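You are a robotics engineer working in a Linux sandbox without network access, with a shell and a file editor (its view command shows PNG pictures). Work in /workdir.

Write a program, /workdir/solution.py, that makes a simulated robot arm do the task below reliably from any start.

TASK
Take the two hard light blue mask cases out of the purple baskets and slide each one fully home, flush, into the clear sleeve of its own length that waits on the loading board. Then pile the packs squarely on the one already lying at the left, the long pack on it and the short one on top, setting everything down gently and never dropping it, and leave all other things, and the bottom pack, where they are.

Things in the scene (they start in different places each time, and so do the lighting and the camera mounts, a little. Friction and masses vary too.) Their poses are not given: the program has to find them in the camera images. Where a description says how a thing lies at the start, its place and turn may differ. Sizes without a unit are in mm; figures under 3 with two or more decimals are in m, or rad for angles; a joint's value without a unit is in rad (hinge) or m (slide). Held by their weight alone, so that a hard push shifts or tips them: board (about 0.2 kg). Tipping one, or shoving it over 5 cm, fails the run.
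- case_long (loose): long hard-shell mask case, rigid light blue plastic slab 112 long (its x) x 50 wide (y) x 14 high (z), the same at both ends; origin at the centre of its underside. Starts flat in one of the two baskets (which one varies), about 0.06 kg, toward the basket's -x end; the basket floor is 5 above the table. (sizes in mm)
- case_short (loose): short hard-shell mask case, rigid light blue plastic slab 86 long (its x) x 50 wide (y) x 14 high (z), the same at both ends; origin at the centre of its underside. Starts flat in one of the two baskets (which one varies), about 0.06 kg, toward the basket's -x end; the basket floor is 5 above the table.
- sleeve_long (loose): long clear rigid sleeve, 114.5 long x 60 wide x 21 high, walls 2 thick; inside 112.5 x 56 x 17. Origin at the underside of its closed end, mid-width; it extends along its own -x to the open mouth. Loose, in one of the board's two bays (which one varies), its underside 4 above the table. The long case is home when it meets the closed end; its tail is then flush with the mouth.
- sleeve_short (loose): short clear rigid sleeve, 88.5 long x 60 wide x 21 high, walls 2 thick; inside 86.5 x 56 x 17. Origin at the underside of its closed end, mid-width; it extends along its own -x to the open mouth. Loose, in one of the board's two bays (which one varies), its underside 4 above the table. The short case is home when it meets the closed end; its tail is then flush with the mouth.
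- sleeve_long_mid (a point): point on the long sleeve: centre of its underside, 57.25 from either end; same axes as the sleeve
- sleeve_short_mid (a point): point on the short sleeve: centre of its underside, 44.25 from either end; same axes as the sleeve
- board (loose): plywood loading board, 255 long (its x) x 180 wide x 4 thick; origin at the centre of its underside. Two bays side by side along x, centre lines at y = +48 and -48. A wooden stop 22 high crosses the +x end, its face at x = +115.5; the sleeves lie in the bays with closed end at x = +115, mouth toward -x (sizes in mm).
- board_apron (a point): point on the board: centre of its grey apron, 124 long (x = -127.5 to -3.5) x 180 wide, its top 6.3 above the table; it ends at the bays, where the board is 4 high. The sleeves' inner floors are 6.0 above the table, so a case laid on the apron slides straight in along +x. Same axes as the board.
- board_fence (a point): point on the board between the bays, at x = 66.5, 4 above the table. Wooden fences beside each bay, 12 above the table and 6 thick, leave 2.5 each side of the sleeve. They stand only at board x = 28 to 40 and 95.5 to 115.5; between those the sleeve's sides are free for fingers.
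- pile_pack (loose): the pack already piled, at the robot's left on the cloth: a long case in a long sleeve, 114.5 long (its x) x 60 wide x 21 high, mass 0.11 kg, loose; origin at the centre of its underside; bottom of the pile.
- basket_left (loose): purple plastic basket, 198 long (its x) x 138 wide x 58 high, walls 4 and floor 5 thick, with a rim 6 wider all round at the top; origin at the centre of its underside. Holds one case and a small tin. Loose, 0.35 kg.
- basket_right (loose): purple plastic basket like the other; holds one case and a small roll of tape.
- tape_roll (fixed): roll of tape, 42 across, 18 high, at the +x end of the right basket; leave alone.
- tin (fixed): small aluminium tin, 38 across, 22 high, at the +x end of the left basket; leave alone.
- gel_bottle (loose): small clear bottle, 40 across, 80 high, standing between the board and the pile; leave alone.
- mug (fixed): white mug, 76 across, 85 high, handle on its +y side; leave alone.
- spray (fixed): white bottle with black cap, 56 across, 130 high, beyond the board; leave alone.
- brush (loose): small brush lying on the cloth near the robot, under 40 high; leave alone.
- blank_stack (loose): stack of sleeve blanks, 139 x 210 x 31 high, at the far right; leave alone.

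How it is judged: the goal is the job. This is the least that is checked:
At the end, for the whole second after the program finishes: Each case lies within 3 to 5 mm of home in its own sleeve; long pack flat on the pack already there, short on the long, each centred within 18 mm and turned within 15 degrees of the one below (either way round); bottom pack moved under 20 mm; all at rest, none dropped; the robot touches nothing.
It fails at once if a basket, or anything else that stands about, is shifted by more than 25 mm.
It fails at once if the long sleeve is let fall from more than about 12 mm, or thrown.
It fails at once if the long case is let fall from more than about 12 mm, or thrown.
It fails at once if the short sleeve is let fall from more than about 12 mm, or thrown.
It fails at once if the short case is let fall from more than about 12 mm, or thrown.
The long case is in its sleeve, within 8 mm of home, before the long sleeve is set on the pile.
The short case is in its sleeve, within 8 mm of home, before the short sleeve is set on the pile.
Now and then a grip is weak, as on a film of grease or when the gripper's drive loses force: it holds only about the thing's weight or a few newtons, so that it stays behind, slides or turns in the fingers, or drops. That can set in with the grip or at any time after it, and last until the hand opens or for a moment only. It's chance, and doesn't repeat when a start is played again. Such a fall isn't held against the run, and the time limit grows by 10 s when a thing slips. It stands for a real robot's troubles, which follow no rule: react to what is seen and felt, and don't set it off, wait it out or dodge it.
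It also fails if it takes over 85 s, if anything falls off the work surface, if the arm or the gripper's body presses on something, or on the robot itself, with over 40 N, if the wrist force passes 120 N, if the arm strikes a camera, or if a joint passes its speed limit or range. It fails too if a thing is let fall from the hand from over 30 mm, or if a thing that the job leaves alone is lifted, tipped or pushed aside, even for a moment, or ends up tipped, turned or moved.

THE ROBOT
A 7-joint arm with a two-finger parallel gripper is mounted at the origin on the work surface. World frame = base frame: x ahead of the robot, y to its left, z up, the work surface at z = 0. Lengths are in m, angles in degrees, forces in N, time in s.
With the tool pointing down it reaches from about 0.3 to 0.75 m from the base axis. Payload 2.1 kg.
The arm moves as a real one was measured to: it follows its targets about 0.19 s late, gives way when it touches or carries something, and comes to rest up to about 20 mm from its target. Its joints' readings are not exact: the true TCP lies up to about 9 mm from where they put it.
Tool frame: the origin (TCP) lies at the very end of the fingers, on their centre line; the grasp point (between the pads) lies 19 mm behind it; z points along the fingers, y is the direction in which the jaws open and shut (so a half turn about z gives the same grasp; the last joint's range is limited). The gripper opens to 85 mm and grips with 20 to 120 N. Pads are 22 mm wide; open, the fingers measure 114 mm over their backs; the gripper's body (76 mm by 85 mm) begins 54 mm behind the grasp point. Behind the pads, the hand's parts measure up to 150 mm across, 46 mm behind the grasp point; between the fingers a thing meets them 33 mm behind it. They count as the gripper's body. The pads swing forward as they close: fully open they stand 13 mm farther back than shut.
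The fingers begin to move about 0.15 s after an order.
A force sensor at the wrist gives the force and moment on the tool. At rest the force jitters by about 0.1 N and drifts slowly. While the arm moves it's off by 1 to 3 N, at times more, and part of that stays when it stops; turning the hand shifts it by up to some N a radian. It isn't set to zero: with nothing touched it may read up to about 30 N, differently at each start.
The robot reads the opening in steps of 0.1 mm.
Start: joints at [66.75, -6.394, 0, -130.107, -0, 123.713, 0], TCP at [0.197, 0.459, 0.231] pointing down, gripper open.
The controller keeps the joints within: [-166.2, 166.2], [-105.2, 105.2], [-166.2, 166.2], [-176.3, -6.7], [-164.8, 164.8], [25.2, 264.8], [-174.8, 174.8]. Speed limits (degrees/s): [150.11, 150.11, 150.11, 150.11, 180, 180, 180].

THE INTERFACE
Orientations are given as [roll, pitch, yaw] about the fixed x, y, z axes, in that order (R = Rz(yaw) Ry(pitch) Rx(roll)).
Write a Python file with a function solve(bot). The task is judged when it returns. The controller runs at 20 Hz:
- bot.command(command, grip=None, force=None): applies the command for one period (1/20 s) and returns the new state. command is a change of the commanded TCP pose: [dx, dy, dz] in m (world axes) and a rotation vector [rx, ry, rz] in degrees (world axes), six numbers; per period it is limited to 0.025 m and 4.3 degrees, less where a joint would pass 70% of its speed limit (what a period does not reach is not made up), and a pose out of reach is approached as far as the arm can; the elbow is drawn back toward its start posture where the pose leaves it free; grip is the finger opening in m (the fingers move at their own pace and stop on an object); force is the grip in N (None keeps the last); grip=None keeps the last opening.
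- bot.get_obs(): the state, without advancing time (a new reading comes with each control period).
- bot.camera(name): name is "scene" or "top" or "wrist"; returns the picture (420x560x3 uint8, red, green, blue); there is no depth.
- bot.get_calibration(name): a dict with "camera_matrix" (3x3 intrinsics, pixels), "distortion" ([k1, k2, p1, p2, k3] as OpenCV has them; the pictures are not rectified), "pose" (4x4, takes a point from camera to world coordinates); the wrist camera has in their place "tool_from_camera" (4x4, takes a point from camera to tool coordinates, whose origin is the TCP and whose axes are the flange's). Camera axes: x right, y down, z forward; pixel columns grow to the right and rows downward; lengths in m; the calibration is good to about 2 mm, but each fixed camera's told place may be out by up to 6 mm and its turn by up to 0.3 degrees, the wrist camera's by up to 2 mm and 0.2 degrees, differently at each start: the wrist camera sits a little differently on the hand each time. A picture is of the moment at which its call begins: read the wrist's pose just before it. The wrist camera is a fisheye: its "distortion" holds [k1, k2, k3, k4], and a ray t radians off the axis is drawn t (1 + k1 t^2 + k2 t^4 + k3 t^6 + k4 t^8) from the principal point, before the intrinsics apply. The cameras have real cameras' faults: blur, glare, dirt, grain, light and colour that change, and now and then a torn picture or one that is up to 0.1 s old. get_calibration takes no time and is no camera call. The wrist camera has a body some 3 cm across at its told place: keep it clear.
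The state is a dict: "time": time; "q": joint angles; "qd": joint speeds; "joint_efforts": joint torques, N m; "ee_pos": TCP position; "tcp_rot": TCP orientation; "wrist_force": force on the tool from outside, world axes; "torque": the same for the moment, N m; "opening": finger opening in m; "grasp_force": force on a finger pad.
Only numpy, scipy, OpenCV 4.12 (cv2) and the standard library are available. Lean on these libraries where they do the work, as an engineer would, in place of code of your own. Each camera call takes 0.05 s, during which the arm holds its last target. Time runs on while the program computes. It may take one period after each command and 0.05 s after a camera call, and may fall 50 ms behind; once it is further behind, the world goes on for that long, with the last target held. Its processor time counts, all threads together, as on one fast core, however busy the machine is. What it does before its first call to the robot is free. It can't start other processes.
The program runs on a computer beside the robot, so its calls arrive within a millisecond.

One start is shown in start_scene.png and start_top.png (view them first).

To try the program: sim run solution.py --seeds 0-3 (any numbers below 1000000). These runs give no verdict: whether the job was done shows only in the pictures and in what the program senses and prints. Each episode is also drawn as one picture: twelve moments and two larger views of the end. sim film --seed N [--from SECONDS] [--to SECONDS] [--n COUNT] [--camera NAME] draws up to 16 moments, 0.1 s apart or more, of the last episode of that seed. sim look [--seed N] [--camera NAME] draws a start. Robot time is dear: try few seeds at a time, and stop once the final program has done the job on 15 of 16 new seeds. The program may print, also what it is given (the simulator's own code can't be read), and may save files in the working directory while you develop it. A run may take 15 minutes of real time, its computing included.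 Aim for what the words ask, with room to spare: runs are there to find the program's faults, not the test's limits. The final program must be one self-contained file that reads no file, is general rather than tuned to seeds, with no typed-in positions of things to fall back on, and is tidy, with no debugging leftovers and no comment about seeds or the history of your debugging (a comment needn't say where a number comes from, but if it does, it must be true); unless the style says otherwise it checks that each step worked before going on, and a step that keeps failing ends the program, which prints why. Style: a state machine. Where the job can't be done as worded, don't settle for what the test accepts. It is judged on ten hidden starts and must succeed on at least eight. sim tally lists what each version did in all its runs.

View /workdir/start_scene.png

View /workdir/start_top.png

```bash
cd /workdir; ls -la; sim --help; sim run --help; sim look --help; sim film --help; nproc; python3 -c "import cv2,scipy,numpy;print(cv2.__version__,scipy.__version__,numpy.__version__)"
```

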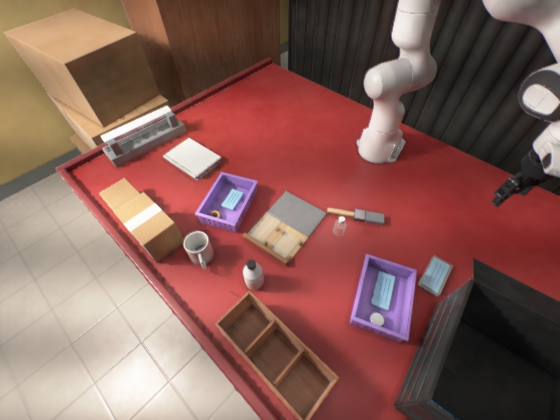

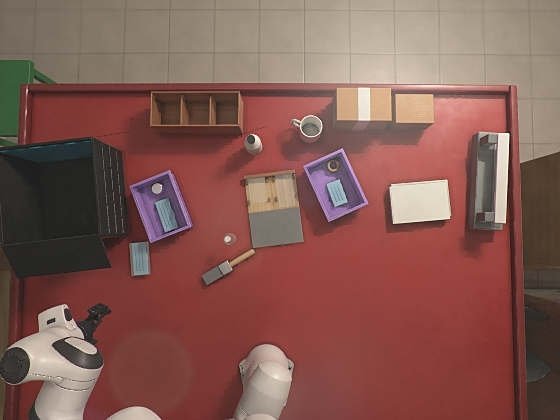

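```text
total 548
drwxr-xr-x  3 agent agent   4096 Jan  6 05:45 .
drwxr-xr-x 23 root  root    4096 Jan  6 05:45 ..
drwxr-xr-x  2 agent agent   4096 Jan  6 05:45 pics
-rw-r--r--  1 agent agent 265752 Jan  1  1970 start_scene.png
-rw-r--r--  1 agent agent 279565 Jan  1  1970 start_top.png
usage: sim [-h] {run,look,film,tally} ...

positional arguments:
  {run,look,film,tally}

options:
  -h, --help            show this help message and exit
usage: sim run [-h] [--seeds SEEDS] [--film] program

positional arguments:
  program

options:
  -h, --help     show this help message and exit
  --seeds SEEDS
  --film
usage: sim look [-h] [--seed SEED] [--camera CAMERA]

options:
  -h, --help       show this help message and exit
  --seed SEED
  --camera CAMERA
usage: sim film [-h] [--seed SEED] [--from START] [--to STOP] [--n N]
                [--camera CAMERA]

options:
  -h, --help       show this help message and exit
  --seed SEED
  --from START
  --to STOP
  --n N
  --camera CAMERA
4
4.12.0 1.16.1 2.3.5
```

```bash
cd /workdir; mkdir -p dev; cat > dev/p0.py <<'E'
import numpy as np, cv2, pickle, time
def solve(bot):
    np.set_printoptions(precision=4,suppress=True)
    o=bot.get_obs(); print(o)
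    d={}
    for n in ("scene","top","wrist"):
        c=bot.get_calibration(n); print(n,c)
        d[n]=(c,bot.camera(n))
    d['obs']=o
    pickle.dump(d,open('dev/s_%d.pkl'%(int(time.time()*1000)%10**8),'wb'))
E
sim run dev/p0.py --seeds 0; for s in 1 2 3 4 5 6; do sim look --seed $s --camera top; done; ls pics dev; sim tally
```

```text
seed 0: ran (1.45 s)
  peaks (forces smoothed over 0.04 s; joint_speed as a share of its limit): {'wrist_N': 0.04, 'joint_speed': 0.0}
  printed:
    {'time': 0.0, 'q': array([  66.7486,   -6.0423,    0.0019, -130.0721,   -0.0006,  123.7155,
              0.0019]), 'qd': array([-0.1185, -0.0232, -0.0908, -0.0007,  0.059 ,  0.1846,  0.0197]), 'joint_efforts': array([ -0.0048, -27.7514,  -0.115 ,  23.3459,   0.6644,   2.5394,
            -0.0601]), 'ee_pos': array([0.1972, 0.4591, 0.2285]), 'tcp_rot': array([179.9993,   0.3143,  66.7489]), 'wrist_force': array([  3.3715,   6.4188, -10.7476]), 'torque': array([ 0.15  , -0.2038, -0.0778]), 'grasp_force': 0.0, 'opening': 0.08537600000000001}
    scene {'camera_matrix': array([[287.7,   0. , 279.5],
           [  0. , 287.7, 209.5],
           [  0. ,   0. ,   1. ]]), 'distortion': array([-0.0076,  0.0103,  0.    ,  0.    ,  0.    ]), 'pose': array([[-0.7565,  0.5286, -0.385 ,  0.9367],
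           [ 0.6539,  0.6184, -0.4359,  0.3723],
           [ 0.0077, -0.5815, -0.8135,  0.8598],
           [ 0.    ,  0.    ,  0.    ,  1.    ]])}
    top {'camera_matrix': array([[377.475 ,   0.    , 287.9408],
           [  0.    , 377.0667, 210.025 ],
           [  0.    ,   0.    ,   1.    ]]), 'distortion': array([-0.0546,  0.0641,  0.0003, -0.    , -0.0207]), 'pose': array([[-0.0074, -0.9979,  0.0648,  0.4777],
           [-1.    ,  0.0072, -0.0022, -0.0845],
           [ 0.0018, -0.0648, -0.9979,  1.303 ],
           [ 0.    ,  0.    ,  0.    ,  1.    ]])}
    wrist {'camera_matrix': array([[216.9825,   0.    , 278.576 ],
           [  0.    , 217.0945, 209.4195],
           [  0.    ,   0.    ,   1.    ]]), 'distortion': array([-0.0232,  0.0014, -0.0012, -0.0002]), 'tool_from_camera': array([[-0.0002,  0.9638,  0.2667, -0.0666],
           [-1.    , -0.0003,  0.0002, -0.0093],
           [ 0.0003, -0.2667,  0.9638, -0.1419],
           [ 0.    ,  0.    ,  0.    ,  1.    ]])}
1 run
picture: /workdir/pics/look_1.png
picture: /workdir/pics/look_2.png
picture: /workdir/pics/look_3.png
picture: /workdir/pics/look_4.png
picture: /workdir/pics/look_5.png
picture: /workdir/pics/look_6.png
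dev:
p0.py
s_14367466.pkl

pics:
look_1.png
look_2.png
look_3.png
look_4.png
look_5.png
look_6.png
version 1, dev/p0.py: 1 runs, on seeds 0; peak wrist force 0 N, highest fall 0 mm, largest shift of a thing to be left alone 0 mm
The program as it stands hasn't run.
```

```bash
cd /workdir; python3 -c "
import cv2,numpy as np,pickle,glob
ims=[cv2.imread(f'pics/look_{i}.png') for i in range(1,7)]
print(ims[0].shape)
ims=[cv2.resize(i[80:330,60:460],None,fx=2,fy=2,interpolation=cv2.INTER_CUBIC) for i in ims]
cv2.imwrite('dev/a.png',np.vstack([np.hstack(ims[i:i+2]) for i in (0,2,4)]))
d=pickle.load(open(glob.glob('dev/s_*.pkl')[0],'rb'))
cv2.imwrite('dev/b.png',cv2.resize(d['wrist'][1][...,::-1],None,fx=2,fy=2))
"
```

View /workdir/dev/a.png

View /workdir/dev/b.png

```text
(420, 560, 3)
```

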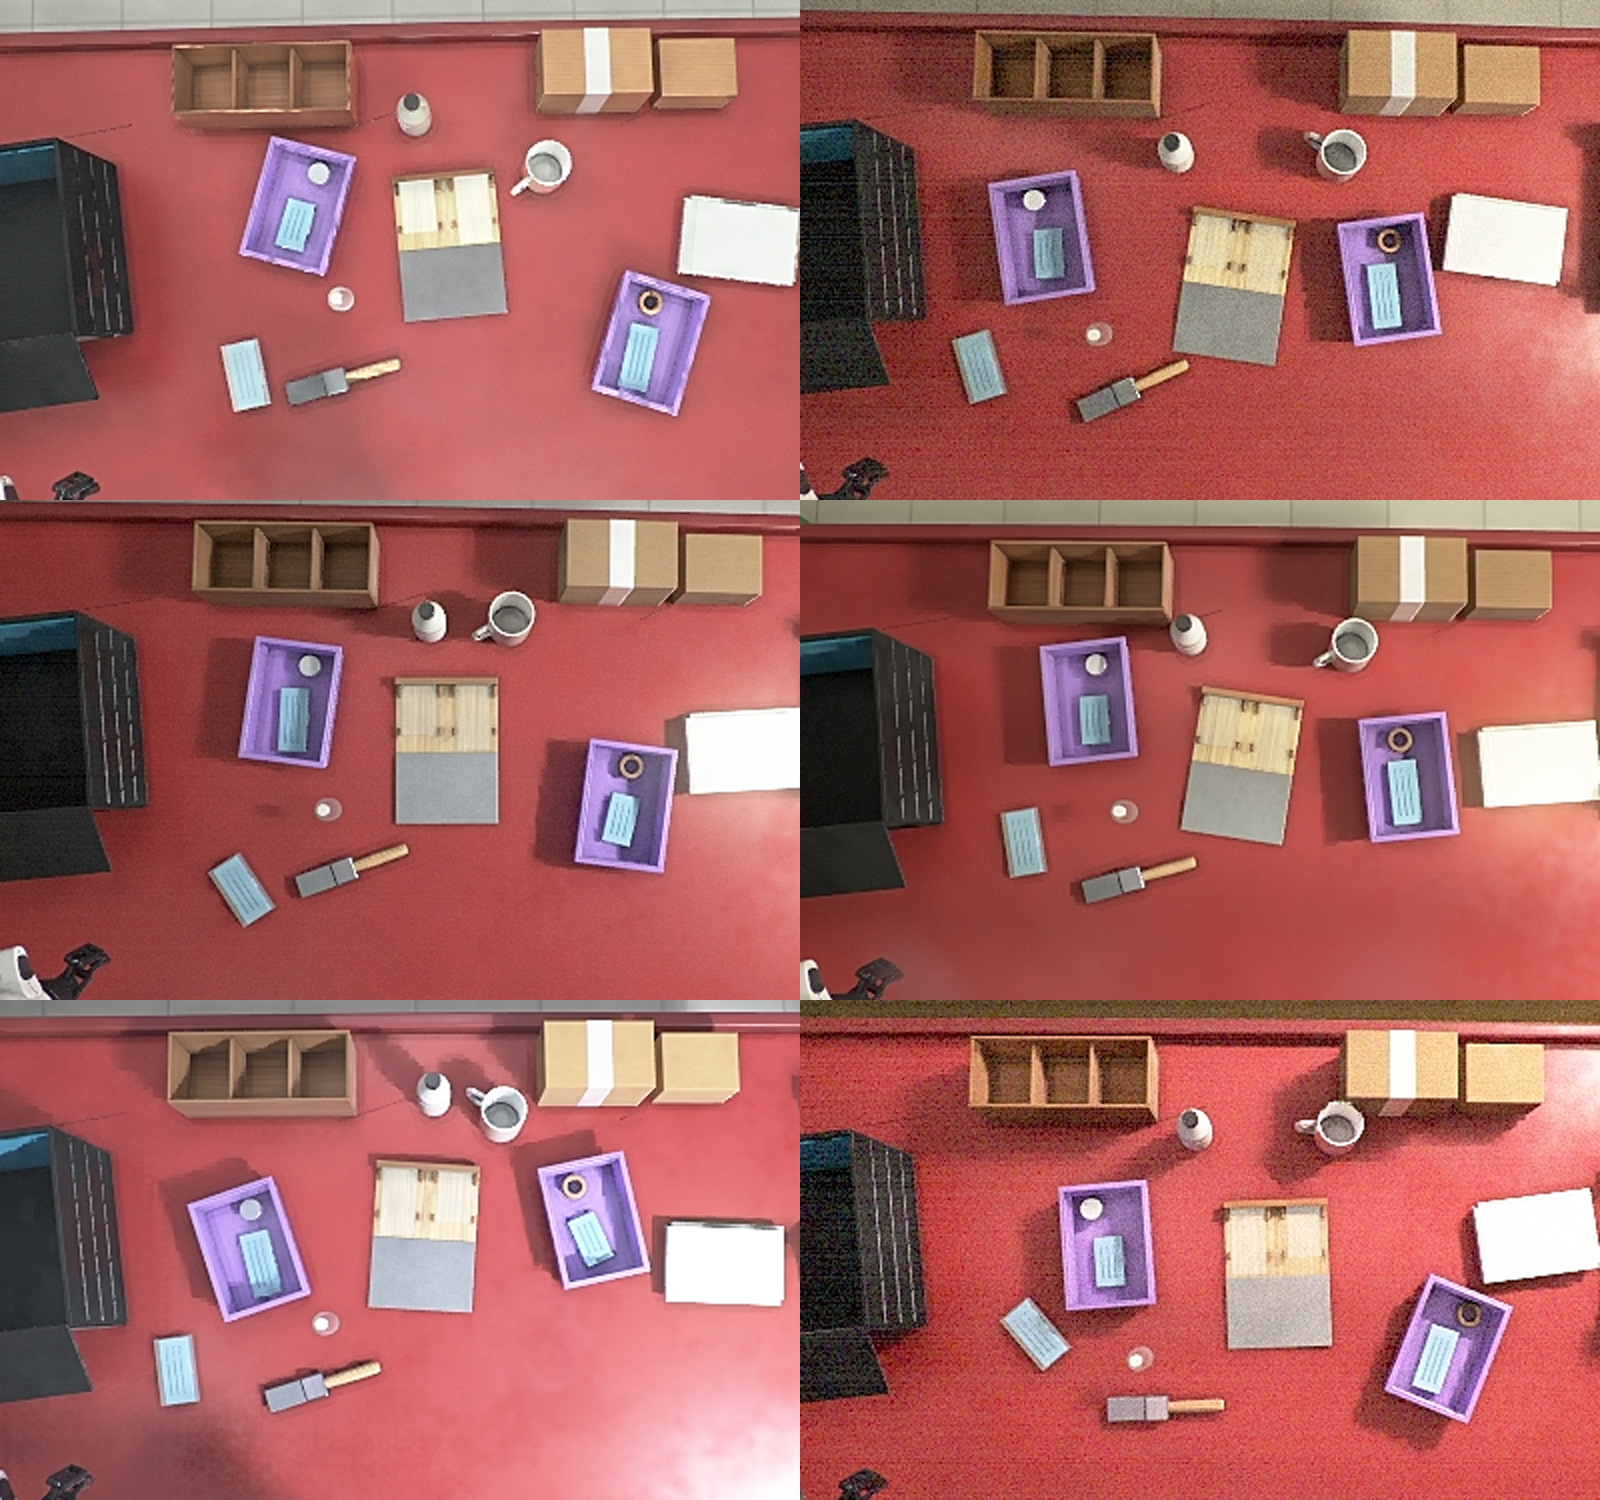

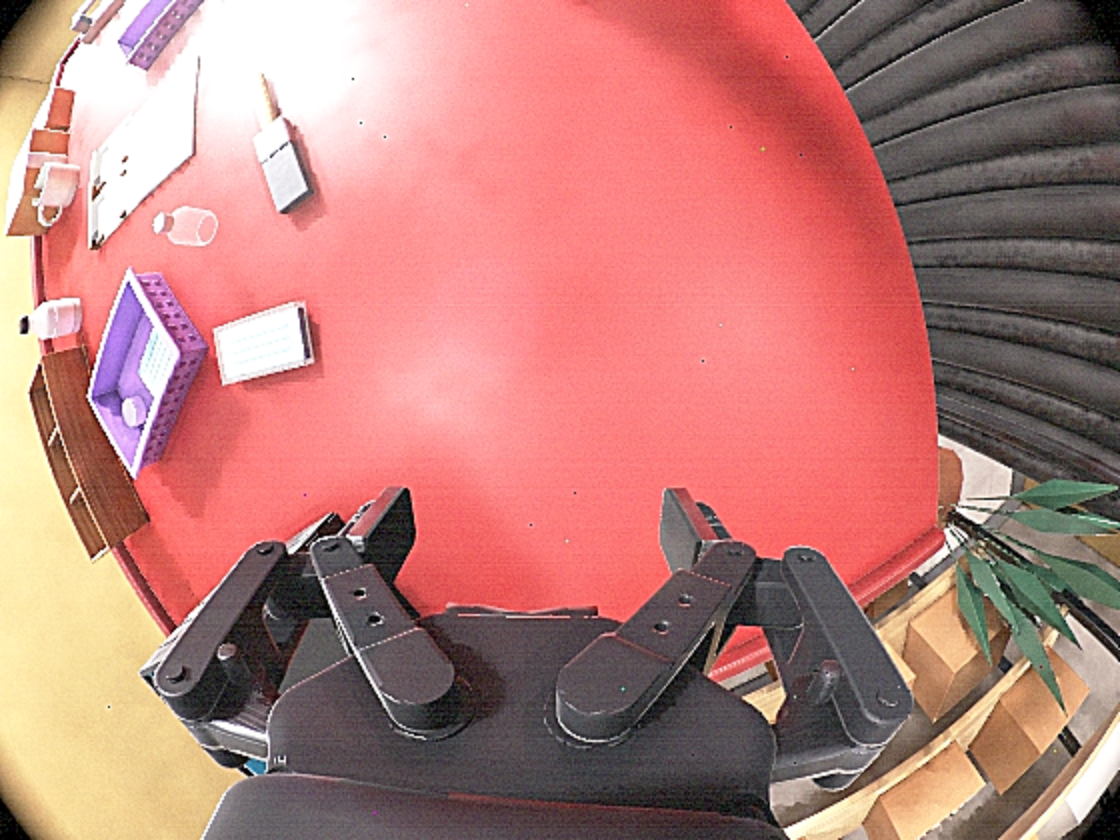

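```bash
cd /workdir; cat > dev/p1.py <<'E'
import numpy as np, cv2, pickle, time
from scipy.spatial.transform import Rotation as Rot
def solve(bot):
    np.set_printoptions(precision=4,suppress=True)
    cal={n:bot.get_calibration(n) for n in ("scene","top","wrist")}
    shots=[];log=[]
    def snap(n,tag):
        o=bot.get_obs(); im=bot.camera(n); shots.append((n,tag,o,im)); return im
    im=snap('top','start');snap('top','start');snap('scene','start');snap('wrist','start')
    c=cal['top']
    def back(uv,z):
        p=cv2.undistortPoints(np.array([[uv]],float),c['camera_matrix'],c['distortion'])[0,0]
        d=c['pose'][:3,:3]@np.r_[p,1];o=c['pose'][:3,3]
        return o+d*(z-o[2])/d[2]
    f=cv2.GaussianBlur(im,(0,0),1).astype(int);r,g,b=f[...,0],f[...,1],f[...,2]
    m=((b-r>15)&(g-r>8)&(g>90)).astype(np.uint8)
    n,l,st,ce=cv2.connectedComponentsWithStats(m)
    cs=[back(ce[i],.02) for i in range(1,n) if 150<st[i,4]<700]
    cs=[p for p in cs if .2<p[0]<.75 and abs(p[1])<.48]
    cs.sort(key=lambda p:p[0]);pile=cs[0];cs=sorted(cs[1:],key=lambda p:p[1])
    m=((abs(b-r)<25)&(abs(g-r)<20)&(g>80)).astype(np.uint8)
    n,l,st,ce=cv2.connectedComponentsWithStats(cv2.morphologyEx(m,cv2.MORPH_OPEN,np.ones((7,7))))
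    ap=min([back(ce[i],.006) for i in range(1,n) if st[i,4]>800],key=lambda p:np.hypot(p[0]-.46,p[1]+.03))
    print(pile,cs,ap)
    o=bot.get_obs();P=o['ee_pos'].copy();Y=[o['tcp_rot'][2]]
    def step(d,dy,grip=None):
        P[:]+=d;Y[0]+=dy
        o=bot.command([*d,0,0,dy],grip);log.append((P.copy(),Y[0],o))
    def go(p,y,T,hold,grip=None):
        n=int(T*20);d=np.array(p)-P;dy=y-Y[0]
        s=np.linspace(0,1,n+1);s=s**3*(10-15*s+6*s*s)
        for k in np.diff(s):step(d*k,dy*k,grip)
        for k in range(int(hold*20)):step(np.zeros(3),0,grip)
    go([pile[0],pile[1],.16],0,1.5,.6);snap('wrist','pile_hi')
    go([pile[0],pile[1],.08],0,.8,.6);snap('wrist','pile_lo')
    go([pile[0],pile[1],.16],0,.6,0)
    go([cs[1][0],cs[1][1],.16],0,1.2,.6);snap('wrist','l_hi')
    go([cs[1][0],cs[1][1],.09],0,.8,.6,.07);snap('wrist','l_lo')
    go([cs[1][0],cs[1][1],.16],0,.6,0)
    go([ap[0]+.06,ap[1],.16],0,1.2,.6);snap('wrist','b_hi');snap('top','b_hi');snap('scene','b_hi')
    go([ap[0]+.06,ap[1],.08],0,.8,.6);snap('wrist','b_mid');snap('wrist','b_mid')
    go([ap[0]+.02,ap[1]+.048,.045],0,.8,.6,.05);snap('wrist','b_lo')
    go([ap[0]+.02,ap[1]-.048,.045],0,.8,.6,0);snap('wrist','b_lo2')
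    for ax in range(3):
        for sg in (1,-1):
            for k in range(20): step(np.eye(3)[ax]*.0005*sg,0)
            for k in range(8): step(np.zeros(3),0)
    go([ap[0],ap[1]-.048,.16],0,.8,0,.085)
    go([cs[0][0],cs[0][1],.16],0,1.2,.6);snap('wrist','r_hi')
    go([cs[0][0],cs[0][1],.09],0,.8,.6,.07);snap('wrist','r_lo')
    pickle.dump(dict(cal=cal,shots=shots,log=log),open('dev/sv_%d.pkl'%(int(time.time())),'wb'))
E
time sim run dev/p1.py --seeds 0-1; ls dev pics
```

```text
seed 0: ran (28.45 s)
  peaks (forces smoothed over 0.04 s; joint_speed as a share of its limit): {'wrist_N': 2.19, 'joint_speed': 0.27}
  printed:
    [0.4335 0.3036 0.02  ] [array([ 0.4515, -0.3685,  0.02  ]), array([0.6037, 0.2287, 0.02  ])] [ 0.506  -0.0701  0.006 ]
seed 1: ran (28.45 s)
  peaks (forces smoothed over 0.04 s; joint_speed as a share of its limit): {'wrist_N': 2.17, 'joint_speed': 0.42}
  printed:
    [0.3665 0.2944 0.02  ] [array([ 0.3838, -0.3815,  0.02  ]), array([0.6248, 0.2075, 0.02  ])] [ 0.5494 -0.0734  0.006 ]
seed 0 drawn, picture: /workdir/pics/film_3_0.png
seed 1 drawn, picture: /workdir/pics/film_3_1.png
2 run
dev:
a.png
b.png
p0.py
p1.py
s_14367466.pkl
sv_1799214492.pkl

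pics:
film_3_0.png
film_3_1.png
look_1.png
look_2.png
look_3.png
look_4.png
look_5.png
look_6.png

real	0m41.313s
user	0m0.036s
sys	0m0.012s
```

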